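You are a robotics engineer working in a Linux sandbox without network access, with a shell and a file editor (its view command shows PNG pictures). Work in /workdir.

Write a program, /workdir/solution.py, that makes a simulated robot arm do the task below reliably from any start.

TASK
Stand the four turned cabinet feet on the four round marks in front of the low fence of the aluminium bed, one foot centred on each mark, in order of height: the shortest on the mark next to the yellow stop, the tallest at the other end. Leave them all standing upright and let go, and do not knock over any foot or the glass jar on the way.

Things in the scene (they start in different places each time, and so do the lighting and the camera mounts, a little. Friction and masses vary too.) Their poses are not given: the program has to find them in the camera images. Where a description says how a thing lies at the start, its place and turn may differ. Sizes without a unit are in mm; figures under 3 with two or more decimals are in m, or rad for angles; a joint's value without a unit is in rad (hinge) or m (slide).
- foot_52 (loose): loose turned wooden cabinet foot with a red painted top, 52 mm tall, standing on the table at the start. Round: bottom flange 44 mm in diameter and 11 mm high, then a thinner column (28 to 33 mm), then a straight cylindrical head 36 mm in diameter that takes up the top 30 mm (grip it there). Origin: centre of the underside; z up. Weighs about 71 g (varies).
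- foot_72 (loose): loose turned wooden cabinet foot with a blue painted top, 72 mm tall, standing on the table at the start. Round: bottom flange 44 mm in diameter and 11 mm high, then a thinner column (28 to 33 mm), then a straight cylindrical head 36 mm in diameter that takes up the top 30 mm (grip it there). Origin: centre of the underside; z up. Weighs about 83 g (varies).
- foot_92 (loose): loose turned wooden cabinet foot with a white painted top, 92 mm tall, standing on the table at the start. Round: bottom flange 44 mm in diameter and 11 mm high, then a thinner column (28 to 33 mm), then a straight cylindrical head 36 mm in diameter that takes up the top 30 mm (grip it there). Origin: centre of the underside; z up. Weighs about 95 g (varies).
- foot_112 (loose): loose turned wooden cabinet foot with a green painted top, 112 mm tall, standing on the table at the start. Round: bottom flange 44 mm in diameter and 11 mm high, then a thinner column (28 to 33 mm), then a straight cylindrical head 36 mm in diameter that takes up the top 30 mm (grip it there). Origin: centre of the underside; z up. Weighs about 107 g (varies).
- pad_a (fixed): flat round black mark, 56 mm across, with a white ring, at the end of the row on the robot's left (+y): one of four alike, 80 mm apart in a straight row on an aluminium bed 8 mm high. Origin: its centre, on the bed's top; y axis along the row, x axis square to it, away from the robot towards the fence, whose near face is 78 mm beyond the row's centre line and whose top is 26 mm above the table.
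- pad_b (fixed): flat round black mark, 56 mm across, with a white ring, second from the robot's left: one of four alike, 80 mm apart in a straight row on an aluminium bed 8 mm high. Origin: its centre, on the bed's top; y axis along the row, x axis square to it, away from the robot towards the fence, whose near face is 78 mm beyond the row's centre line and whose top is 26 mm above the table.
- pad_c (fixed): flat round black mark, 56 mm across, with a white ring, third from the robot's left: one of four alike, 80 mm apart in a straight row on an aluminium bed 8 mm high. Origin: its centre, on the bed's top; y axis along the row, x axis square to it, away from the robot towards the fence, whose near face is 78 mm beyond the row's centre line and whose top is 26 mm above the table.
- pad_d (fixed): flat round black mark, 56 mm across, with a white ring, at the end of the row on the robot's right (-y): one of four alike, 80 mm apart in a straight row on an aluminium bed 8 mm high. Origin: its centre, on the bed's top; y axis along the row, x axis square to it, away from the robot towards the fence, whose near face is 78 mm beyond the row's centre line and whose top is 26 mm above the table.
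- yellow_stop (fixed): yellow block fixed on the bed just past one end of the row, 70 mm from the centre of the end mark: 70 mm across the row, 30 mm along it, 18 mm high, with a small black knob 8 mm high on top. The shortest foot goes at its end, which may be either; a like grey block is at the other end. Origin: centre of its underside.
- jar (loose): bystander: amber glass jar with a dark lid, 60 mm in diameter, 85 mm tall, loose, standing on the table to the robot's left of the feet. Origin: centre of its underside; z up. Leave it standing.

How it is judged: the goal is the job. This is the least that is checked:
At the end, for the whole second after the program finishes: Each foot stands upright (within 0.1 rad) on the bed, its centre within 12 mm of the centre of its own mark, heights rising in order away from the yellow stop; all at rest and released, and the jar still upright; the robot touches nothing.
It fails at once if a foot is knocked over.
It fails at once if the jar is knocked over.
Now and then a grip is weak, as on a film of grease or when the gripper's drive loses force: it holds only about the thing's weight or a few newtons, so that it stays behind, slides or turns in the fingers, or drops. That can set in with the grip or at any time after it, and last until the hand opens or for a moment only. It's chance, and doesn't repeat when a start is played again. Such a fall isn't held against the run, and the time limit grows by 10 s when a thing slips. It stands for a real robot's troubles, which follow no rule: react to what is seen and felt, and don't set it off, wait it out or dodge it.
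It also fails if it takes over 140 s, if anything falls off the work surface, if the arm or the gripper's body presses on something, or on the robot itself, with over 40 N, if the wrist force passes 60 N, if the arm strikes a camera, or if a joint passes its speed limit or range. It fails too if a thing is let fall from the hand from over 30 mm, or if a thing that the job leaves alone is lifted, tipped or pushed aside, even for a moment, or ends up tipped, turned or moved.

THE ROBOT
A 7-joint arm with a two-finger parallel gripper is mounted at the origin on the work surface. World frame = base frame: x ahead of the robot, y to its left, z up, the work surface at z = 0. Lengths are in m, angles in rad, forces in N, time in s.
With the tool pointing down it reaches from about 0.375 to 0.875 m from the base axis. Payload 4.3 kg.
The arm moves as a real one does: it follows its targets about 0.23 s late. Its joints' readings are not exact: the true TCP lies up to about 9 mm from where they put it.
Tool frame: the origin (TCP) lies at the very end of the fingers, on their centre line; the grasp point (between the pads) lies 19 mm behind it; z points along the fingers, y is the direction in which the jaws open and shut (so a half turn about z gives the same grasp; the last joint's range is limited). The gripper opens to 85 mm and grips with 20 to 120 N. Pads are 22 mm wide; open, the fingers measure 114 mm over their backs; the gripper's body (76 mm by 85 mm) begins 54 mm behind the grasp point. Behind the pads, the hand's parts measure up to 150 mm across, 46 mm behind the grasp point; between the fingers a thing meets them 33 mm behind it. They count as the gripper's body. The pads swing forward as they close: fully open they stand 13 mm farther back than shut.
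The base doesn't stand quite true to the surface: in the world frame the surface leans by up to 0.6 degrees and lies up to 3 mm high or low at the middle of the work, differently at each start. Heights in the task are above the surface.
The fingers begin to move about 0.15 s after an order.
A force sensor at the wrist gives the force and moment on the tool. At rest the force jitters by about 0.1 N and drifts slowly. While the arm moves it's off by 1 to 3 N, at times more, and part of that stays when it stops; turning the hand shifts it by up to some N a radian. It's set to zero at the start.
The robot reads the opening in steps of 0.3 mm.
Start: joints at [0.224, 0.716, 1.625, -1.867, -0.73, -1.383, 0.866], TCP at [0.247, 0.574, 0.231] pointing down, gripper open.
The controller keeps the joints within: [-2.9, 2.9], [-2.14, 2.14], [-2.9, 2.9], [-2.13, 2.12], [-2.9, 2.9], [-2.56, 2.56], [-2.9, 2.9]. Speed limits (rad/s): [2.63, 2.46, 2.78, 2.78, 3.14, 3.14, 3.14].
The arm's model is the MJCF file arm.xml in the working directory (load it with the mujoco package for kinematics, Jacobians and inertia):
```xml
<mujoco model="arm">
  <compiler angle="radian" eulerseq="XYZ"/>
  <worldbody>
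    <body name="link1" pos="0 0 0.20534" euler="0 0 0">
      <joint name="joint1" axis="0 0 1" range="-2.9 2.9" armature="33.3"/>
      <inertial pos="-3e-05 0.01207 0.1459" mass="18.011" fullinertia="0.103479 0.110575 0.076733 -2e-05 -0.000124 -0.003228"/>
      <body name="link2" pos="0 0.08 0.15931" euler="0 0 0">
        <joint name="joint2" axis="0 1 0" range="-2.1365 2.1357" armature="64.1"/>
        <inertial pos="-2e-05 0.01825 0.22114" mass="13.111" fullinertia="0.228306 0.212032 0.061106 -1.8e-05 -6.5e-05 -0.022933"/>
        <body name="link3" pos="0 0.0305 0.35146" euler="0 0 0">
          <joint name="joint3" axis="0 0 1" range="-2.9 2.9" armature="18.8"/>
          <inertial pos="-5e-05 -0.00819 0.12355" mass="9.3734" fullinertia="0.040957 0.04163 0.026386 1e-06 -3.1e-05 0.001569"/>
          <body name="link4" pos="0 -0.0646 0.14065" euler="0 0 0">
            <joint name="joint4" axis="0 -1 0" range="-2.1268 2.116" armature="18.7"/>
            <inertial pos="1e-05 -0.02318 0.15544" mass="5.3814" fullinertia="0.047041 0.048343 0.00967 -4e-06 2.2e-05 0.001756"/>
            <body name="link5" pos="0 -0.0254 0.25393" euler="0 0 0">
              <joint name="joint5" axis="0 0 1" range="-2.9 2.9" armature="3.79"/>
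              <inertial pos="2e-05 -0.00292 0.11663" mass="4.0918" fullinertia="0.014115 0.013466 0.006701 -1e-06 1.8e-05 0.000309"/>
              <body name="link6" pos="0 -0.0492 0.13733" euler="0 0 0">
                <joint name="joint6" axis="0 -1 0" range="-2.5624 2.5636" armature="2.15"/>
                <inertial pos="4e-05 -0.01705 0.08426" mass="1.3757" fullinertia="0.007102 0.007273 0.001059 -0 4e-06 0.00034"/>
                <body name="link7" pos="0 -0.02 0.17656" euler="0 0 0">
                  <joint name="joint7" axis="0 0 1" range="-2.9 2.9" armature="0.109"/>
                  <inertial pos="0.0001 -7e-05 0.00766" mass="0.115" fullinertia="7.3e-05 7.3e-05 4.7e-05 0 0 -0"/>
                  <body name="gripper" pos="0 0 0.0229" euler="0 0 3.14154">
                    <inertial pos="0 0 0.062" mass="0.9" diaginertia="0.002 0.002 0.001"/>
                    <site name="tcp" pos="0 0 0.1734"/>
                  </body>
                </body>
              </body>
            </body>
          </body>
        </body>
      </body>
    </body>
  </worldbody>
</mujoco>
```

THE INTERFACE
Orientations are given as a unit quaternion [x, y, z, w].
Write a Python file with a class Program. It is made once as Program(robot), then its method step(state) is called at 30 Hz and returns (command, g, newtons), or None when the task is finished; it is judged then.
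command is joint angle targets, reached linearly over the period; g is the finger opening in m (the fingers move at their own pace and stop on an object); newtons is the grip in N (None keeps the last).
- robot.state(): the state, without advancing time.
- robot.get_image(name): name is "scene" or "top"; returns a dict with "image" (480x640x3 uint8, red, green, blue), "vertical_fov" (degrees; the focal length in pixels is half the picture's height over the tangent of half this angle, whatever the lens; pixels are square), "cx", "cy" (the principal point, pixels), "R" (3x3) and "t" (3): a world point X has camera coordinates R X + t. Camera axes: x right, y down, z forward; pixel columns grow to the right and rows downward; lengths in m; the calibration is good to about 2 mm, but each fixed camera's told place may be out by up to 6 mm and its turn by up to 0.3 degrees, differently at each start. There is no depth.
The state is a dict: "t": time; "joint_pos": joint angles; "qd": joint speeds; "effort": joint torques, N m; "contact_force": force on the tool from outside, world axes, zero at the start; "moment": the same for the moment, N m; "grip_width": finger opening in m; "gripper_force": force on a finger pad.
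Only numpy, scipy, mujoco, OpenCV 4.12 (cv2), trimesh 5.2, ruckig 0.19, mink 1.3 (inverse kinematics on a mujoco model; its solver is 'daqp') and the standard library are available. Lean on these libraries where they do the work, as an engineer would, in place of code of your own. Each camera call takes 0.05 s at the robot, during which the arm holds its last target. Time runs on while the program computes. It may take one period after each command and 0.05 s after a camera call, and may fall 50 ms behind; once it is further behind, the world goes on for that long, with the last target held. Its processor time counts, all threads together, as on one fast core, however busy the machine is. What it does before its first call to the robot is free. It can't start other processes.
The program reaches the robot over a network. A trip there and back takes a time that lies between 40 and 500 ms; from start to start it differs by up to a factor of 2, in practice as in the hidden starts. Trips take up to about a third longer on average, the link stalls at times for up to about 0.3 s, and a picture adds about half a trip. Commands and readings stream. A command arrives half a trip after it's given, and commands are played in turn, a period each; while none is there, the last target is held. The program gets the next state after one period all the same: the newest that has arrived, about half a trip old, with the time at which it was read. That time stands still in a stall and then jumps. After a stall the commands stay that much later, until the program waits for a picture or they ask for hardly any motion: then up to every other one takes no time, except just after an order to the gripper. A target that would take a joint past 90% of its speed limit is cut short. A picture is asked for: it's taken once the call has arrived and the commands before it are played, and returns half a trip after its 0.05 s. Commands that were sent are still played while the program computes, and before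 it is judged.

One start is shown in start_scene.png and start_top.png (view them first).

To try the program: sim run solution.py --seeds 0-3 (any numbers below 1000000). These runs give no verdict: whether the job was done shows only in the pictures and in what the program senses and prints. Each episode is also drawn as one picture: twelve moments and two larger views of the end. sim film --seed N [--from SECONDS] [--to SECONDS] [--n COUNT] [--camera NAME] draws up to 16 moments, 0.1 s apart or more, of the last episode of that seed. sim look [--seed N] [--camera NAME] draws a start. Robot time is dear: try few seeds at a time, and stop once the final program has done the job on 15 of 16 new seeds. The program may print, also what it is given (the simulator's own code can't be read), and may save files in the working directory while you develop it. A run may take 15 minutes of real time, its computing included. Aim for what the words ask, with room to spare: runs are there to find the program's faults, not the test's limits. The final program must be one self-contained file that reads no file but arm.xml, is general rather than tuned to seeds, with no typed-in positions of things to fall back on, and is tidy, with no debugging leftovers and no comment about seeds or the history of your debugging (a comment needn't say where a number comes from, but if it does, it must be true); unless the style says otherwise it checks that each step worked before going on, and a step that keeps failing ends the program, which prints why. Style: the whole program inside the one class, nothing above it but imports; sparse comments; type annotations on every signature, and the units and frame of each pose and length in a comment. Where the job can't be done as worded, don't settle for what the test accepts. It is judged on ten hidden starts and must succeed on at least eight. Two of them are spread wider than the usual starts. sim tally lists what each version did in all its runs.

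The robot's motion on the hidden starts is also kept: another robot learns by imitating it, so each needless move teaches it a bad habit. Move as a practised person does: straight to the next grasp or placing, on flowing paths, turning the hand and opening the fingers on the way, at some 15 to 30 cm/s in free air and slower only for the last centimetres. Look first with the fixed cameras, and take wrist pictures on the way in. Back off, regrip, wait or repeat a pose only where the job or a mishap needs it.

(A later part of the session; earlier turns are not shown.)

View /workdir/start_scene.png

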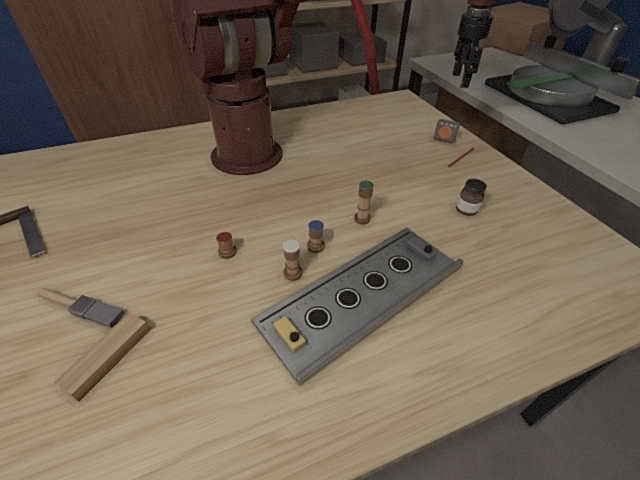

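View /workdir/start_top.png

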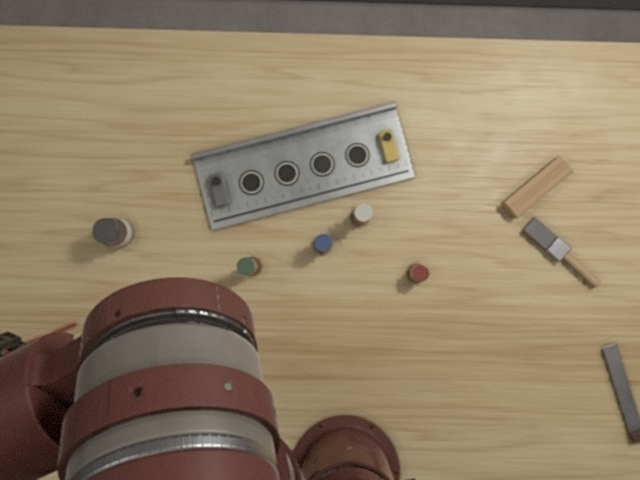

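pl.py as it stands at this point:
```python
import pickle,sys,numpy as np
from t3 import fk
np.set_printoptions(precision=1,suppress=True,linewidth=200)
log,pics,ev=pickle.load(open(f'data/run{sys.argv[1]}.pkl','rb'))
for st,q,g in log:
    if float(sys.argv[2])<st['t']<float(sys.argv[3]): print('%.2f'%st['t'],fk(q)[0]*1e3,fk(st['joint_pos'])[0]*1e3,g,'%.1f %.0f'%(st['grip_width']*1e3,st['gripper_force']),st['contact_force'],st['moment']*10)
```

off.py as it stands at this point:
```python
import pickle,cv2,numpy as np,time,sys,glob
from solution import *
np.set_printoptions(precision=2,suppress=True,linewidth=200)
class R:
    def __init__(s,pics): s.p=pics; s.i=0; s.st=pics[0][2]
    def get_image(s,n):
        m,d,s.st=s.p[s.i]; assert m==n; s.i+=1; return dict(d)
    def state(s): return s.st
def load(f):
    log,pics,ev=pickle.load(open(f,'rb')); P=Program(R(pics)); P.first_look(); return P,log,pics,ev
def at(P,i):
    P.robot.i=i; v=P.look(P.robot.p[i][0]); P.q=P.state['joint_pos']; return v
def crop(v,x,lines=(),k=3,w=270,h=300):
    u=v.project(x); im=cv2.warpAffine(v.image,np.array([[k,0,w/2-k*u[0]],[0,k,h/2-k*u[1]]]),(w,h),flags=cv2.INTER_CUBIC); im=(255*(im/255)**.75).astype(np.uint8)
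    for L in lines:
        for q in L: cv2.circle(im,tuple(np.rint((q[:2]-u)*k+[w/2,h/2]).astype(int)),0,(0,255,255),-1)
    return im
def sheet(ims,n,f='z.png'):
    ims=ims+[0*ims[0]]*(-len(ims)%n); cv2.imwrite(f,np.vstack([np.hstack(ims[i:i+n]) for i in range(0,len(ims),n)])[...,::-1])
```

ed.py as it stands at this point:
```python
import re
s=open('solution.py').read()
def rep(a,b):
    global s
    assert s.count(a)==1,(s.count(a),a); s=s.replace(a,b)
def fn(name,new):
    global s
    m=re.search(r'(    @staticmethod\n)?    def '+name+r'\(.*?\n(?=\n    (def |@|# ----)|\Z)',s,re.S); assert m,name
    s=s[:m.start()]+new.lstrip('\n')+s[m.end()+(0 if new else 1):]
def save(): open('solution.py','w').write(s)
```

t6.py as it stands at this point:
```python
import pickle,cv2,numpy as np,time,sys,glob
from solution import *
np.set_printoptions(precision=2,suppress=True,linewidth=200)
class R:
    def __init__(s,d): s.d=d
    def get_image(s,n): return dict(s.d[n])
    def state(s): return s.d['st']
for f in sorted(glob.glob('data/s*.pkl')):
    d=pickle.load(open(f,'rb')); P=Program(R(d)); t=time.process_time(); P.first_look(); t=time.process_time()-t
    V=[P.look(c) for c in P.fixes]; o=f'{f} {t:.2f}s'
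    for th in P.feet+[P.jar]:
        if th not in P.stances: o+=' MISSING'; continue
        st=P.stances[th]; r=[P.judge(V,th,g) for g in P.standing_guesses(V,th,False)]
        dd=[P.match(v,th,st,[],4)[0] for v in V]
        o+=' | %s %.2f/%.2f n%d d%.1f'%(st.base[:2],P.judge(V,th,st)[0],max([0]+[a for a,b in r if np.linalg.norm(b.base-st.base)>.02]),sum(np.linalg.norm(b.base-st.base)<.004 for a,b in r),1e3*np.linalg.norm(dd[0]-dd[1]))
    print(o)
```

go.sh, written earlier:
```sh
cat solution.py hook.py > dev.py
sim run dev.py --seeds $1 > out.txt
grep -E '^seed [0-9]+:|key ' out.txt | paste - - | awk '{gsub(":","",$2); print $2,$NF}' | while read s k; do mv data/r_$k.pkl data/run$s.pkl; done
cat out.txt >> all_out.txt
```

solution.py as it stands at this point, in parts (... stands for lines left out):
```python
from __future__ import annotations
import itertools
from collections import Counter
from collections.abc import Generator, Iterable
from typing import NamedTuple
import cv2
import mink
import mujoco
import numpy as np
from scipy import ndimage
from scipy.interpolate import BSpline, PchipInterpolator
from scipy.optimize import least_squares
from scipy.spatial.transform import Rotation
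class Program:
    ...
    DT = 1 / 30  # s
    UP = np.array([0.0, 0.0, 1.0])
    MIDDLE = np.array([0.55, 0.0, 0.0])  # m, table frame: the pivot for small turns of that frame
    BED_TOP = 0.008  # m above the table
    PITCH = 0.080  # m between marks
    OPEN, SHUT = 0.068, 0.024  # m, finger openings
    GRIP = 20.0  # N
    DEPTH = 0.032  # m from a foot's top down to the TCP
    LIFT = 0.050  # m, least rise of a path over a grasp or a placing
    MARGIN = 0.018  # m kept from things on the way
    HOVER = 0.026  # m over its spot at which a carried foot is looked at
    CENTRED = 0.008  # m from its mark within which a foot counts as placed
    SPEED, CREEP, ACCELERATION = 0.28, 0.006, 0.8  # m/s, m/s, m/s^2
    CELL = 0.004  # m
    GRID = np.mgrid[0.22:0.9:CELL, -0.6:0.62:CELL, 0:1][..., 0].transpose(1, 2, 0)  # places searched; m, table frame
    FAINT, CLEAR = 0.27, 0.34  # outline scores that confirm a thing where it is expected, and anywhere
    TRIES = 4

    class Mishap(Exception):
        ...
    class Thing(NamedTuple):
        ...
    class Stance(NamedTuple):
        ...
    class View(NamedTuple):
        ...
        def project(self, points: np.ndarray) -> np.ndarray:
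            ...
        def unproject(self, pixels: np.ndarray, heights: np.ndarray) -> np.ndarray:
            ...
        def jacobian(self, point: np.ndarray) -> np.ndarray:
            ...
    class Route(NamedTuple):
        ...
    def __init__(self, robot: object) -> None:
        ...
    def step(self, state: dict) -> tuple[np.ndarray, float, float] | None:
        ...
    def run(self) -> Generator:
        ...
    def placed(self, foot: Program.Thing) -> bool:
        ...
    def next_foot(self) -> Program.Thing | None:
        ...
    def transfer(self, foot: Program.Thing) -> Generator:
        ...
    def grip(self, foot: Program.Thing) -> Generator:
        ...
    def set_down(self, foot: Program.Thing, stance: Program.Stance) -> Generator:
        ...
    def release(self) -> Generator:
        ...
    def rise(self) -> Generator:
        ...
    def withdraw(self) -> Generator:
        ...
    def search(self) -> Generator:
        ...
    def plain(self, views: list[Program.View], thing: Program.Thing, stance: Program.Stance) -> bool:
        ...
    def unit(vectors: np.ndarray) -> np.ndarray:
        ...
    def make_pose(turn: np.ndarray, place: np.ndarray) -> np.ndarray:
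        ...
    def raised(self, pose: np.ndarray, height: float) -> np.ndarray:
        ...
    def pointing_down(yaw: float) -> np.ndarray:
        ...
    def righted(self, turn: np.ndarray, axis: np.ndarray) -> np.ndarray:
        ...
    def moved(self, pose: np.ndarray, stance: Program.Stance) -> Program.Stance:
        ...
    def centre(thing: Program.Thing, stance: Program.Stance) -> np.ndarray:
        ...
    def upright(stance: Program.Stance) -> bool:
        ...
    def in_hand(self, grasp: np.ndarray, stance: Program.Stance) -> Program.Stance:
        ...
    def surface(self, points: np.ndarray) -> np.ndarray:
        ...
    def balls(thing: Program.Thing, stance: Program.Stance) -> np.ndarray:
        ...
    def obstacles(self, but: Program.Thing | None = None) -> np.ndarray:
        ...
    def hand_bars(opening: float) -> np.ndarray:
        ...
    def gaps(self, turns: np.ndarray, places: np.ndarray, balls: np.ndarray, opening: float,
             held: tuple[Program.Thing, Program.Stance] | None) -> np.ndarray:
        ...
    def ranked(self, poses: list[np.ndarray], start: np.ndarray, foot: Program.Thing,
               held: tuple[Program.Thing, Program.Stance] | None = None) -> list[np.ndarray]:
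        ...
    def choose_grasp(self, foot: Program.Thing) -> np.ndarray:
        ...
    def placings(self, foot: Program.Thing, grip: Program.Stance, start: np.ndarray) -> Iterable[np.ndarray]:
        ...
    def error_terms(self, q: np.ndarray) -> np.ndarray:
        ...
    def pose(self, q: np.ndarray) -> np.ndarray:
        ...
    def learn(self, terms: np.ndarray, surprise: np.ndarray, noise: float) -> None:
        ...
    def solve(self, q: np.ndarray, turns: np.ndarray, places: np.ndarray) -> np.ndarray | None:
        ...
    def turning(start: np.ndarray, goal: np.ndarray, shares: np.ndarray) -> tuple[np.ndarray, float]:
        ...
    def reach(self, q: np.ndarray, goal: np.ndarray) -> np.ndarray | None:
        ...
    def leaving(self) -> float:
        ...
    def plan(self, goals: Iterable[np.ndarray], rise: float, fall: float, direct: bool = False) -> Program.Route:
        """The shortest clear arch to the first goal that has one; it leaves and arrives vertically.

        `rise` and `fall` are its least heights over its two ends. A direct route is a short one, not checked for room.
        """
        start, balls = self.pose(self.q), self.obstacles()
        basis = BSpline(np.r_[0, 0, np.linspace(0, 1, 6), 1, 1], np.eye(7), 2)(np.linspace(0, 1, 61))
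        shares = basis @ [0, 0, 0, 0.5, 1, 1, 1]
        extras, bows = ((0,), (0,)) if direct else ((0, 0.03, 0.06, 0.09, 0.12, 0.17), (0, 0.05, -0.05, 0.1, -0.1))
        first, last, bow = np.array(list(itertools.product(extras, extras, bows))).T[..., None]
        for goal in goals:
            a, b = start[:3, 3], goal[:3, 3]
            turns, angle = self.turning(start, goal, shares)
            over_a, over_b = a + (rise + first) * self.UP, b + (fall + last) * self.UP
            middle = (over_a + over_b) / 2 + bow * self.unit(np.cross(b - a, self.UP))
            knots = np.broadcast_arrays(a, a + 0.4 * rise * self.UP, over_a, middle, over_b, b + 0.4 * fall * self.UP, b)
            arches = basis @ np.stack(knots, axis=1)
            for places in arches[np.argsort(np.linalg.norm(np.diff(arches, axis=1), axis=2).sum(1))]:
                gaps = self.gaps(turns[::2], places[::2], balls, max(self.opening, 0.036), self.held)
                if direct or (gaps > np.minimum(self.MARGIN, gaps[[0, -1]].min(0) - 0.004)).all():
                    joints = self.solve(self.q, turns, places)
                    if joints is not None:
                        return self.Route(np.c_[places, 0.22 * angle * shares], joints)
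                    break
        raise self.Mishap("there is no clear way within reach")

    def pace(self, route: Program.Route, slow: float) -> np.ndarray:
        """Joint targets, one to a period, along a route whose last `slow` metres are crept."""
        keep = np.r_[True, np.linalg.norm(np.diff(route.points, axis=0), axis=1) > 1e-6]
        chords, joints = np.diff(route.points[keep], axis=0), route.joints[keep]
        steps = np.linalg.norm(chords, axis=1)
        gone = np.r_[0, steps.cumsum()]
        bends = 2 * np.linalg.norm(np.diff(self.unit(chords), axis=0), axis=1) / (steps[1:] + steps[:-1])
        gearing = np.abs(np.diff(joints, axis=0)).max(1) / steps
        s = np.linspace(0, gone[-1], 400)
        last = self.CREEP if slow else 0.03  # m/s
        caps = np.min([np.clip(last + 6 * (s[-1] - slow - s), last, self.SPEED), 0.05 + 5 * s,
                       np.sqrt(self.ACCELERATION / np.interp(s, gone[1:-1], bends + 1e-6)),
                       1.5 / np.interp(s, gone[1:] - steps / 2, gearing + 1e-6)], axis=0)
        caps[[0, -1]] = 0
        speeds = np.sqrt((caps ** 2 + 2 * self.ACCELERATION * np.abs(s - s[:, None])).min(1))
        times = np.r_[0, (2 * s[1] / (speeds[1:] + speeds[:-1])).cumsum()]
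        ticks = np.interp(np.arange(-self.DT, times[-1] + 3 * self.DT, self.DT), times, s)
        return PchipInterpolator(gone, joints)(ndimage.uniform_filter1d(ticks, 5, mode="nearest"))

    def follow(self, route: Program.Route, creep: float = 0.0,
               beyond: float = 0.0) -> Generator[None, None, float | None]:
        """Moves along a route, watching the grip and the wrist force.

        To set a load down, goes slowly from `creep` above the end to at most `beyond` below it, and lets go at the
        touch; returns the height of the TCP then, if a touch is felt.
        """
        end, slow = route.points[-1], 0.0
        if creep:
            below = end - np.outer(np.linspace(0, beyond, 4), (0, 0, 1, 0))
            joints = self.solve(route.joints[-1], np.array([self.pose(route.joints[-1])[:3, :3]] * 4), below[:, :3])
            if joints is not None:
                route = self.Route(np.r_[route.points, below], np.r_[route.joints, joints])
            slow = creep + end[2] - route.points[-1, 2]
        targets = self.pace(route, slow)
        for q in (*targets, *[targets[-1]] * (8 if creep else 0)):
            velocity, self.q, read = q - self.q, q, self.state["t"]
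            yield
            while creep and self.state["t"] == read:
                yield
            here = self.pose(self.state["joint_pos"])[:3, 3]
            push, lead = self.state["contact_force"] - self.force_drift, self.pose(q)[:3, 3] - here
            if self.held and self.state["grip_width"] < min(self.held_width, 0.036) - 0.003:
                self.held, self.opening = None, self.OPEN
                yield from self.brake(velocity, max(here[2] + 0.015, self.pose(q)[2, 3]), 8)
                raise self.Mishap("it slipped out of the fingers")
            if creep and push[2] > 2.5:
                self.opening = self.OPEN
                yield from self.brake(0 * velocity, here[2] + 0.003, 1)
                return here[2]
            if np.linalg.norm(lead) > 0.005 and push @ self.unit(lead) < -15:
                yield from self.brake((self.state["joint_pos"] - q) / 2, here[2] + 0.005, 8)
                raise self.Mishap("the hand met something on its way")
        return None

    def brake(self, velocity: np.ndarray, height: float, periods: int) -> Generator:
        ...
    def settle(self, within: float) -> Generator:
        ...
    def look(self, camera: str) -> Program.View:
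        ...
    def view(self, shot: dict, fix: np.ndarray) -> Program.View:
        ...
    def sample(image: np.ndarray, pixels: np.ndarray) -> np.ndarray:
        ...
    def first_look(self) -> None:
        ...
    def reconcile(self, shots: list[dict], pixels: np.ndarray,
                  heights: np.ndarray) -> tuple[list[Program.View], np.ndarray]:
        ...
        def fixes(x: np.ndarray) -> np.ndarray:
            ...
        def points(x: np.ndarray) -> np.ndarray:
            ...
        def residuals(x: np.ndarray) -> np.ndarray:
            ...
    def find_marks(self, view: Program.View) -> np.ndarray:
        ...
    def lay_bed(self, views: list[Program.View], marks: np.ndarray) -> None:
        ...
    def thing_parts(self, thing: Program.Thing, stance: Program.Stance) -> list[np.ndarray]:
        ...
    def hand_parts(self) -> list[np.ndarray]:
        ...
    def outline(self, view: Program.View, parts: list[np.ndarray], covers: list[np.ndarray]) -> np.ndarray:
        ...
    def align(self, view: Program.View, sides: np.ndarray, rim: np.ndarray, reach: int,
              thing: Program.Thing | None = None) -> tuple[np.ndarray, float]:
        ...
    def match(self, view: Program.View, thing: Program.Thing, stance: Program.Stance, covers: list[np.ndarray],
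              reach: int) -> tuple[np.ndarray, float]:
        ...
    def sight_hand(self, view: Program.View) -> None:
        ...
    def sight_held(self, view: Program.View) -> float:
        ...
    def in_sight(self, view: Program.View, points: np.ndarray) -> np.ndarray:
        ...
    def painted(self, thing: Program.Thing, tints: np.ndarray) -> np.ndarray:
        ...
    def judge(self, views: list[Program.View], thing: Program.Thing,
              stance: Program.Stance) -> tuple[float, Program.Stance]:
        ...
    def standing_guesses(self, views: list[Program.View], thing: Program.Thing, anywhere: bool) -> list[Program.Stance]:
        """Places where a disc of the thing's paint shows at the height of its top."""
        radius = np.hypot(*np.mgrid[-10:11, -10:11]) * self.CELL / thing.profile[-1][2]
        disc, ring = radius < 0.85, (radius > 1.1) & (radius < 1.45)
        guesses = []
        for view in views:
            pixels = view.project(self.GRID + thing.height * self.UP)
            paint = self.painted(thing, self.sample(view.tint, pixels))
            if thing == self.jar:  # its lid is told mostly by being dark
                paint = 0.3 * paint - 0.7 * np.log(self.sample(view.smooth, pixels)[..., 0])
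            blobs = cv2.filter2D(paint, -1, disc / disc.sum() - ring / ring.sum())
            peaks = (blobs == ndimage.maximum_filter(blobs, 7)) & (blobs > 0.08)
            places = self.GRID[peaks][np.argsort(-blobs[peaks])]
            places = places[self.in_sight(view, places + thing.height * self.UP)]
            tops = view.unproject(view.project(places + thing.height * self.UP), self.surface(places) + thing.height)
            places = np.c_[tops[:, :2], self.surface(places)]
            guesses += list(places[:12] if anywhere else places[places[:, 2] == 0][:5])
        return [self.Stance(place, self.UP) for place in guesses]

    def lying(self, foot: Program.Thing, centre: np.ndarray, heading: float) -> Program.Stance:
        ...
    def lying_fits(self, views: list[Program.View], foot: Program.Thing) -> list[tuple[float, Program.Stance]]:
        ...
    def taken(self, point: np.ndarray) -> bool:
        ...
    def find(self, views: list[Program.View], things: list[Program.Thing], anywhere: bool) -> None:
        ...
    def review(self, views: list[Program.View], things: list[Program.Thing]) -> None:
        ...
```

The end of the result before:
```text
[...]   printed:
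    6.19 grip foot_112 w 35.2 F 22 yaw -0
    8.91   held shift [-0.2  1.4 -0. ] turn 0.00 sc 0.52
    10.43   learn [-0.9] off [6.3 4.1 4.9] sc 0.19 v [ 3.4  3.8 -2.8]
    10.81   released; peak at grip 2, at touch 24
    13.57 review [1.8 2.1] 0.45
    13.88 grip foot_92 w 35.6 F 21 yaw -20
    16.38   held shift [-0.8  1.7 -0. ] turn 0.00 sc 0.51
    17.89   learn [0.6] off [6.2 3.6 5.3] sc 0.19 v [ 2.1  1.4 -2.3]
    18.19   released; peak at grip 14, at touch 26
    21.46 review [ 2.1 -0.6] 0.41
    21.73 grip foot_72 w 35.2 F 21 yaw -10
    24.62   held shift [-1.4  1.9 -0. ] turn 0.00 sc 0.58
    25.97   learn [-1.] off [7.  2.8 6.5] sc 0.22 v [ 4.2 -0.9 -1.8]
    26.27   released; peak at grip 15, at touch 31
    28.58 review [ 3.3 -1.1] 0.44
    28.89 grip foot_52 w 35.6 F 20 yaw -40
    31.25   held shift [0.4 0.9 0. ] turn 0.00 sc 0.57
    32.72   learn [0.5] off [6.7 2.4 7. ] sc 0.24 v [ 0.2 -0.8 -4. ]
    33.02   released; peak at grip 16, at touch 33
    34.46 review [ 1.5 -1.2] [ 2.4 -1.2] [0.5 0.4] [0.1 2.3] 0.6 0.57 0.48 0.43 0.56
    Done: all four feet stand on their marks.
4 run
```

```bash
cd /workdir; for s in 2 3 4 5; do cp data/run$s.pkl keep/b$s.pkl; done; python pl.py 2 31.45 32.1 | cut -c1-80; cat > fin.py <<'E'
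from off import *
ims=[]
for f in sys.argv[1:]:
    P,log,pics,ev=load(f); V=[at(P,len(pics)-2),at(P,len(pics)-1)]; P.stances={t:P.Stance(m,P.UP) for t,m in P.marks.items()}
    print(f,[[np.round(1e3*P.match(v,t,P.stances[t],[],4)[0][:2]).tolist() if P.in_sight(v,P.marks[t][None]+[0,0,t.height])[0] else None for t in P.feet] for v in V])
    ims+=[crop(v,P.bed[:3,3]+[0,0,.04],k=2,w=470,h=270) for v in V]
sheet(ims,4)
E
python fin.py keep/b*.pkl
```

View /workdir/z.png

```text
31.48 [619.8  59.   20.2] [619.9  59.1  22.9] 0.024 35.6 20 [-2.9 -0.1 -0.7] [ 0
31.52 [619.8  59.   20. ] [619.9  59.1  22.6] 0.024 35.6 20 [-2.6 -0.4 -0.9] [ 0
31.53 [619.7  59.   19.8] [619.9  59.1  22.5] 0.024 35.6 20 [-2.9 -0.4 -0.8] [ 0
31.58 [619.7  59.   19.6] [619.9  59.1  22.2] 0.024 35.6 20 [-3.  -0.5 -0.9] [ 0
31.61 [619.7  59.   19.4] [619.9  59.   22. ] 0.024 35.6 20 [-2.9 -0.3  0.2] [-0
31.64 [619.7  59.   24.9] [619.9  59.1  21.9] 0.068 35.6 22 [-4.4  1.3 14.9] [ 1
31.68 [619.7  59.   24.9] [620.   59.1  21.9] 0.068 35.6 22 [-6.1  2.3 24.5] [ 3
31.70 [619.7  59.   24.9] [620.   59.1  21.9] 0.068 35.6 22 [-6.1  2.3 25.8] [ 3
31.74 [619.7  59.   24.9] [620.   59.1  21.8] 0.068 35.6 23 [-7.4  2.2 26.3] [ 2
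31.78 [619.7  59.   24.9] [620.1  59.1  21.9] 0.068 35.6 23 [-7.9  1.2 26.1] [ 1
31.81 [619.7  59.   24.9] [620.1  59.   21.9] 0.068 35.6 23 [-8.6  0.5 29.2] [-0
31.85 [619.7  59.   24.9] [620.1  59.1  21.8] 0.068 35.6 24 [-10.7   1.   39.1] 
31.88 [619.7  59.   24.9] [620.1  59.1  21.8] 0.068 35.6 24 [-11.4   1.3  45. ] 
31.92 [619.7  59.   24.9] [620.1  59.   21.7] 0.068 35.6 24 [-11.2   1.5  47.2] 
31.95 [619.7  59.   24.9] [620.1  59.1  21.8] 0.068 35.6 24 [-11.2   1.4  47.4] 
31.98 [619.7  59.   24.9] [620.1  59.1  21.7] 0.068 35.6 24 [-11.3   1.7  47.6] 
32.00 [619.7  59.   24.9] [620.1  59.1  21.6] 0.068 37.0 0 [-3.1  0.  -0. ] [ 0.
32.05 [619.7  59.   25. ] [620.   59.1  21.6] 0.068 43.6 0 [-3.  -0.1 -0. ] [ 0.
32.08 [619.7  59.   25.4] [620.   59.   21.6] 0.068 48.9 0 [-2.8 -0.3  0.1] [ 0.
keep/b2.pkl [[None, [2.0, 1.0], [-0.0, -0.0], [2.0, 4.0]], [[-0.0, -0.0], [5.0, -2.0], [2.0, -1.0], [2.0, 3.0]]]
keep/b3.pkl [[None, None, [2.0, 1.0], [2.0, 0.0]], [[2.0, -1.0], [4.0, -0.0], [3.0, -1.0], [4.0, -1.0]]]
keep/b4.pkl [[None, None, [-1.0, 2.0], [2.0, 2.0]], [[4.0, 1.0], [3.0, 1.0], [0.0, 2.0], [4.0, 1.0]]]
keep/b5.pkl [[None, None, [-1.0, 1.0], [-1.0, 2.0]], [[2.0, -1.0], [3.0, -1.0], [2.0, -1.0], [2.0, 2.0]]]
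```

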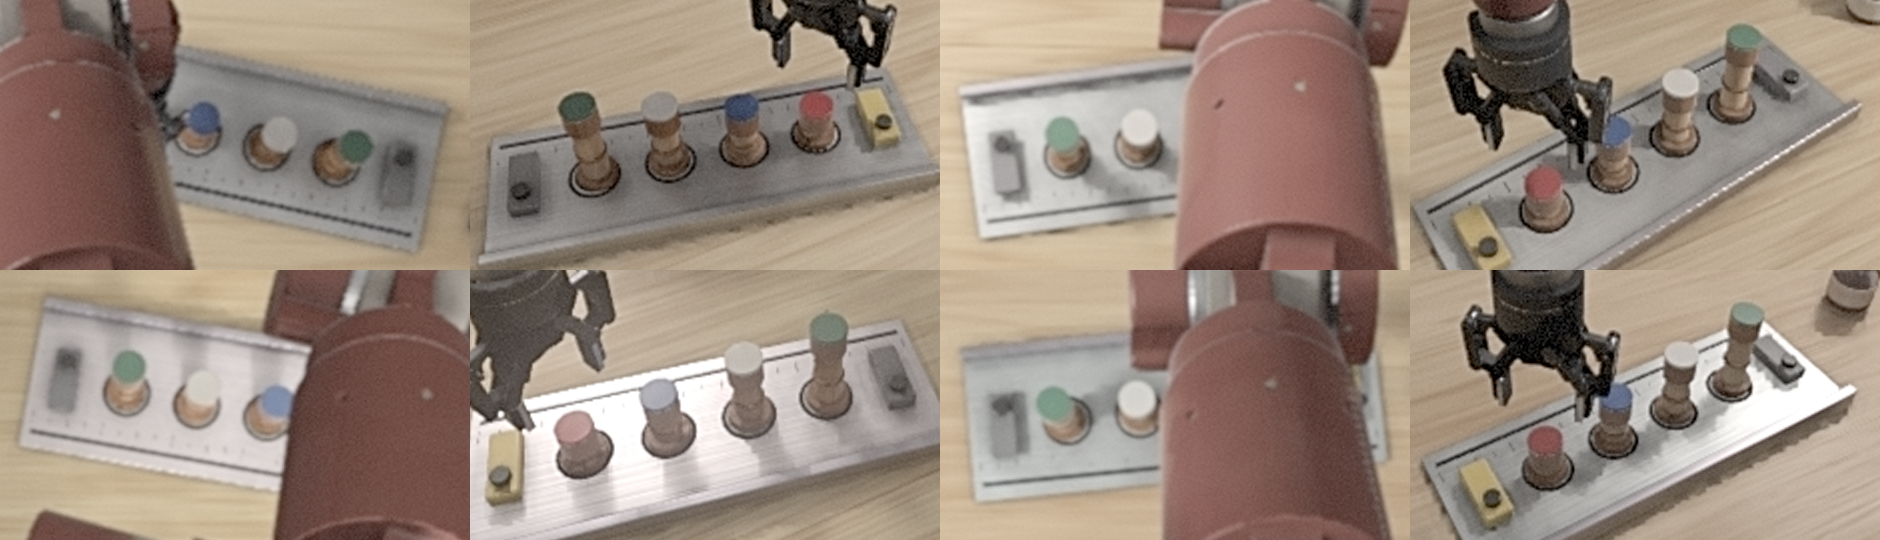

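```bash
cd /workdir; python - <<'E'
from ed import *
rep("0.28, 0.006, 0.8","0.28, 0.0035, 0.8")
rep('''def pace(self, route: Program.Route, slow: float) -> np.ndarray:
        """Joint targets, one to a period, along a route whose last `slow` metres are crept."""''','''def pace(self, route: Program.Route, ending: list[tuple[float, float]]) -> np.ndarray:
        """Joint targets, one to a period. `ending` limits the speed (m/s) by the distance still to go (m)."""''')
rep('''        last = self.CREEP if slow else 0.03  # m/s
        caps = np.min([np.clip(last + 6 * (s[-1] - slow - s), last, self.SPEED), 0.05 + 5 * s,''','''        caps = np.min([np.interp(s[-1] - s, *zip(*ending)), 0.05 + 5 * s,''')
rep("        end, slow = route.points[-1], 0.0\n","        ending = [(0.0, 0.03), (0.042, self.SPEED)]\n")
rep("below = end - np.outer","below = route.points[-1] - np.outer")
rep('''            if joints is not None:
                route = self.Route(np.r_[route.points, below], np.r_[route.joints, joints])
            slow = creep + end[2] - route.points[-1, 2]
        targets = self.pace(route, slow)''','''            if joints is None:
                raise self.Mishap("the spot is out of reach")
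            route = self.Route(np.r_[route.points, below], np.r_[route.joints, joints])
            ending = [(beyond, self.CREEP), (beyond + creep, 2.2 * self.CREEP), (beyond + creep + 0.04, self.SPEED)]
        targets = self.pace(route, ending)''')
rep("places[places[:, 2] == 0][:5]","places[places[:, 2] == 0][:8 if thing == self.jar else 4]")
rep("            places = places[self.in_sight","            places = places[np.array([not self.taken(place + 0.02 * self.UP) for place in places], bool)]\n            places = places[self.in_sight")
rep("np.argsort(-blobs[peaks])]","np.argsort(-blobs[peaks])[:30]]")
save()
E
OMP_NUM_THREADS=1 python t6.py | grep -E 's7|MISS'
cat > drop.py <<'E'

_Dev=Program
class Program(_Dev):
    n=0; since=0; left=0; done=False
    def step(s,st):
        o=super().step(st)
        if o is None: return o
        rng=np.random.default_rng(s.key+SALT); which=rng.integers(4); when=rng.integers(26,60)
        s.since=s.since+1 if s.held else 0
        if not s.done and s.held and s.held[0]==s.feet[which] and s.since==when: s.done=True; s.left=3; s.say('INJECT DROP',s.held[0].name,when)
        if s.left: s.left-=1; return o[0],0.05,o[2]
        return o
E
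sed 's/cat solution.py hook.py > dev.py/(cat solution.py hook.py; echo SALT=${2:-0}; cat drop.py) > dev.py/' go.sh > godrop.sh
echo "grep -vE 'learn|key|drawn|released|review [^]]*\] [0-9.]+$' out.txt | sed 's/np.float64//;s/array//g'" > show2.sh
sh godrop.sh 6-9; sh show2.sh
```

```text
data/s7.pkl 0.30s | [0.47 0.04] 0.53/0.12 n0 d0.0 | [ 0.46 -0.04] 0.45/0.13 n0 d2.1 | [ 0.5  -0.31] 0.45/0.15 n0 d1.3 | [0.55 0.32] 0.46/0.12 n0 d1.2 MISSING
seed 6: ran (30.96 s, 2.02 s of it while the program computed)
  peaks (forces smoothed over 0.04 s; joint_speed as a share of its limit): {'wrist_N': 17.99, 'joint_speed': 0.42}
  printed:
    5.24 grip foot_112 w 35.2 F 23 yaw -0
    8.09   held shift [-1.7 -0.  -0. ] turn 0.00 sc 0.56
    15.00 grip foot_92 w 35.6 F 21 yaw -20
    18.11   held shift [ 2.3 -0.3 -0. ] turn 0.00 sc 0.51
    22.58 grip foot_72 w 35.6 F 20 yaw -20
    24.22 INJECT DROP foot_72 50
    foot_72: it slipped out of the fingers
    25.55 review [-186.1  -47.1] [ 1.8 -0.1] [5.3 0.5] 0.0 0.48 0.54 0.44
    25.55 find ('foot_72', ([660.5, -22.6,  30. ]), ([ 7.1,  7.1, -0.6]), (0.44))
    28.86 review [-186.   -46.8] [0.7 0.5] [4.9 1.5] 0.45 0.48 0.4 0.51
    28.86 find ('foot_72', ([661.5, -21.8,  30. ]), ([ 7.1,  7.1, -0.6]), (0.59))
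    foot_72: no grasp on it is free and within reach
    foot_72: no grasp on it is free and within reach
    foot_72: no grasp on it is free and within reach
    Giving up: foot_72 failed 4 times; at last no grasp on it is free and within reach.
seed 7: ran (2.55 s, 0.58 s of it while the program computed)
  peaks (forces smoothed over 0.04 s; joint_speed as a share of its limit): {'wrist_N': 0.05, 'joint_speed': 0.0}
  printed:
    0.99 review [-166.8  -48.5] [-189.5  -44.8] [-149.8 -238. ] [-106.4  474.9] 0.53 0.45 0.45 0.46
    0.99 find None
    Traceback (most recent call last):
      File "/workdir/dev.py", line 921, in step
        try: o=super().step(st)
               ~~~~~~~~~~~~^^^^
      File "/workdir/dev.py", line 118, in step
        next(self.script)
        ~~~~^^^^^^^^^^^^^
      File "/workdir/dev.py", line 131, in run
        yield from self.search()
      File "/workdir/dev.py", line 269, in search
        self.find(views, sought, anywhere=True)
        ~~~~~~~~~^^^^^^^^^^^^^^^^^^^^^^^^^^^^^^
      File "/workdir/dev.py", line 948, in find
        if anywhere: s.say('find',*[(x.name,1e3*s.stances[x].base,10*s.stances[x].axis,round(s.judge(v,x,s.stances[x])[0],2)) if x in s.stances else None for x in t]); s.save()
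                                                                                                                                                                        ~~~~~~^^
      File "/workdir/dev.py", line 929, in save
    
seed 8: ran (44.93 s, 2.48 s of it while the program computed)
  peaks (forces smoothed over 0.04 s; joint_speed as a share of its limit): {'wrist_N': 16.67, 'joint_speed': 0.54}
  printed:
    6.50 grip foot_112 w 35.6 F 22 yaw 30
    9.13   held shift [-3.4  4.5 -0. ] turn 0.00 sc 0.53
    15.47 grip foot_92 w 35.2 F 21 yaw -10
    18.43   held shift [ 0.2  0.4 -0. ] turn 0.00 sc 0.56
    22.95 grip foot_72 w 35.2 F 21 yaw -30
    25.04   held shift [-1.2  0.6 -0. ] turn 0.00 sc 0.59
    29.43 grip foot_52 w 35.6 F 20 yaw -30
    30.30 INJECT DROP foot_52 27
    foot_52: it slipped out of the fingers
    31.51 review [1.8 0.2] [ 1.  -0.6] [4.8 1.4] 0.0 0.56 0.53 0.56
    31.51 find None
    34.38 review [ 1.7 -0.3] [ 1.2 -0.6] [5.2 1.2] 0.48 0.56 0.53 0.56
    34.38 find ('foot_52', ([489.3, 207. ,  22. ]), ([-6.7, -7.4, -0.8]), (0.43))
    35.28 review [ 1.5 -0.8] [ 1.  -0.3] [4.9 1.3] 0.47 0.55 0.53 0.56
    35.28 find ('foot_52', ([488.1, 208.1,  22. ]), ([-6.7, -7.4, -0.8]), (0.43))
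    39.80 grip foot_52 w 35.2 F 23 yaw 48
    43.52   held shift [-0.6 -3.3 -0. ] turn 0.00 sc 0.35
    foot_52: there is no clear way within reach
    Giving up: there is no clear way within reach.
seed 9: ran (35.31 s, 13.46 s of it while the program computed)
  peaks (forces smoothed over 0.04 s; joint_speed as a share of its limit): {'wrist_N': 1.37, 'joint_speed': 0.53}
  printed:
    5.39 grip foot_112 w 35.2 F 23 yaw 10
    6.62 INJECT DROP foot_112 38
    foot_112: it slipped out of the fingers
    7.86 review [-230.   315.1] [-163.1  -72.3] [-200.2 -265.5] 0.59 0.33 0.53 0.51
    7.86 find ('foot_112', ([511.5, 147.7,  22. ]), ([ 2.6,  9.7, -0.4]), (0.39))
    10.20 review [-232.9  314.4] [-163.4  -72.3] [-200.7 -265.4] 0.59 0.43 0.53 0.58
    10.20 find None
    13.88 review [-232.8  313.9] [-163.4  -72.3] [-199.9 -265.6] 0.59 0.45 0.49 0.59
    13.88 find None
    14.62 review [-233.   314.1] [-163.4  -72.3] [-199.9 -265.6] 0.59 0.44 0.48 0.59
    14.62 find None
    15.36 review [-233.2  313.9] [-163.4  -72.3] [-199.9 -265.6] 0.59 0.44 0.49 0.59
    15.36 find None
    16.07 review [-232.9  314.3] [-163.4  -72.3] [-199.9 -265.6] 0.59 0.45 0.48 0.59
    16.07 find None
    16.82 review [-233.1  314.1] [-163.4  -72.3] [-199.9 -265.6] 0.59 0.44 0.48 0.59
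    16.82 find None
    17.55 review [-233.   313.9] [-163.4  -72.3] [-199.9 -265.6] 0.59 0.44 0.49 0.59
    17.55 find None
    18.23 review [-232.8  313.8] [-163.4  -72.3] [-199.9 -265.6] 0.59 0.44 0.48 0.59
    18.23 find None
    18.96 review [-233.  314.] [-163.4  -72.3] [-199.9 -265.6] 0.59 0.44 0.48 0.59
    18.96 find None
    19.64 review [-232.8  313.9] [-163.4  -72.3] [-199.9 -265.6] 0.59 0.44 0.49 0.59
    19.64 find None
    20.35 review [-233.   314.1] [-163.4  -72.3] [-199.9 -265.6] 0.59 0.44 0.48 0.59
    20.35 find None
    21.24 review [-232.5  313.7] [-163.4  -72.3] [-199.9 -265.6] 0.59 0.44 0.49 0.59
    21.24 find None
    21.92 review [-233.   313.9] [-163.4  -72.3] [-199.9 -265.6] 0.59 0.44 0.49 0.59
    21.92 find None
    22.65 review [-232.8  314.2] [-163.4  -72.3] [-199.9 -265.6] 0.59 0.44 0.49 0.59
    22.65 find None
    23.38 review [-233.   314.1] [-163.4  -72.3] [-199.9 -265.6] 0.59 0.44 0.48 0.59
    23.38 find None
    24.10 review [-232.9  314. ] [-163.4  -72.3] [-199.9 -265.6] 0.59 0.44 0.48 0.59
    24.10 find ('foot_112', ([466.7, 162.2,  22. ]), ([ 4.5,  8.9, -0.4]), (0.34))
    24.82 review [-232.7  313.9] [-163.4  -72.3] [-199.9 -265.6] 0.59 0.44 0.49 0.59
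    24.82 find None
    25.52 review [-232.9  313.8] [-163.4  -72.3] [-199.9 -265.6] 0.59 0.45 0.48 0.59
    25.52 find None
    26.43 review [-233.1  313.9] [-163.4  -72.3] [-199.9 -265.6] 0.59 0.44 0.49 0.59
    26.43 find None
    27.14 review [-232.6  313.5] [-163.4  -72.3] [-199.9 -265.6] 0.59 0.45 0.48 0.59
    27.14 find None
    27.88 review [-233.2  313.9] [-163.4  -72.3] [-199.9 -265.6] 0.59 0.45 0.48 0.59
    27.88 find None
    28.63 review [-232.9  314.3] [-163.4  -72.3] [-199.9 -265.6] 0.59 0.44 0.49 0.59
    28.63 find None
    29.29 review [-232.8  313.6] [-163.4  -72.3] [-199.9 -265.6] 0.59 0.44 0.48 0.59
    29.29 find None
    30.02 review [-232.9  314.1] [-163.4  -72.3] [-199.9 -265.6] 0.59 0.45 0.48 0.59
    30.02 find None
    30.70 review [-233.1  313.9] [-163.4  -72.3] [-199.9 -265.6] 0.59 0.44 0.49 0.59
    30.70 find None
    31.41 review [-232.6  313.8] [-163.4  -72.3] [-199.9 -265.6] 0.59 0.44 0.48 0.59
    31.41 find None
    32.13 review [-232.8  314. ] [-163.4  -72.3] [-199.9 -265.6] 0.59 0.44 0.48 0.59
    32.13 find None
    32.83 review [-232.7  313.9] [-163.4  -72.3] [-199.9 -265.6] 0.59 0.44 0.49 0.59
    32.83 find None
    33.52 review [-232.9  314.1] [-163.4  -72.3] [-199.9 -265.6] 0.59 0.44 0.48 0.59
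    33.52 find None
    Giving up: foot_112 cannot be found at rest.
4 run
```

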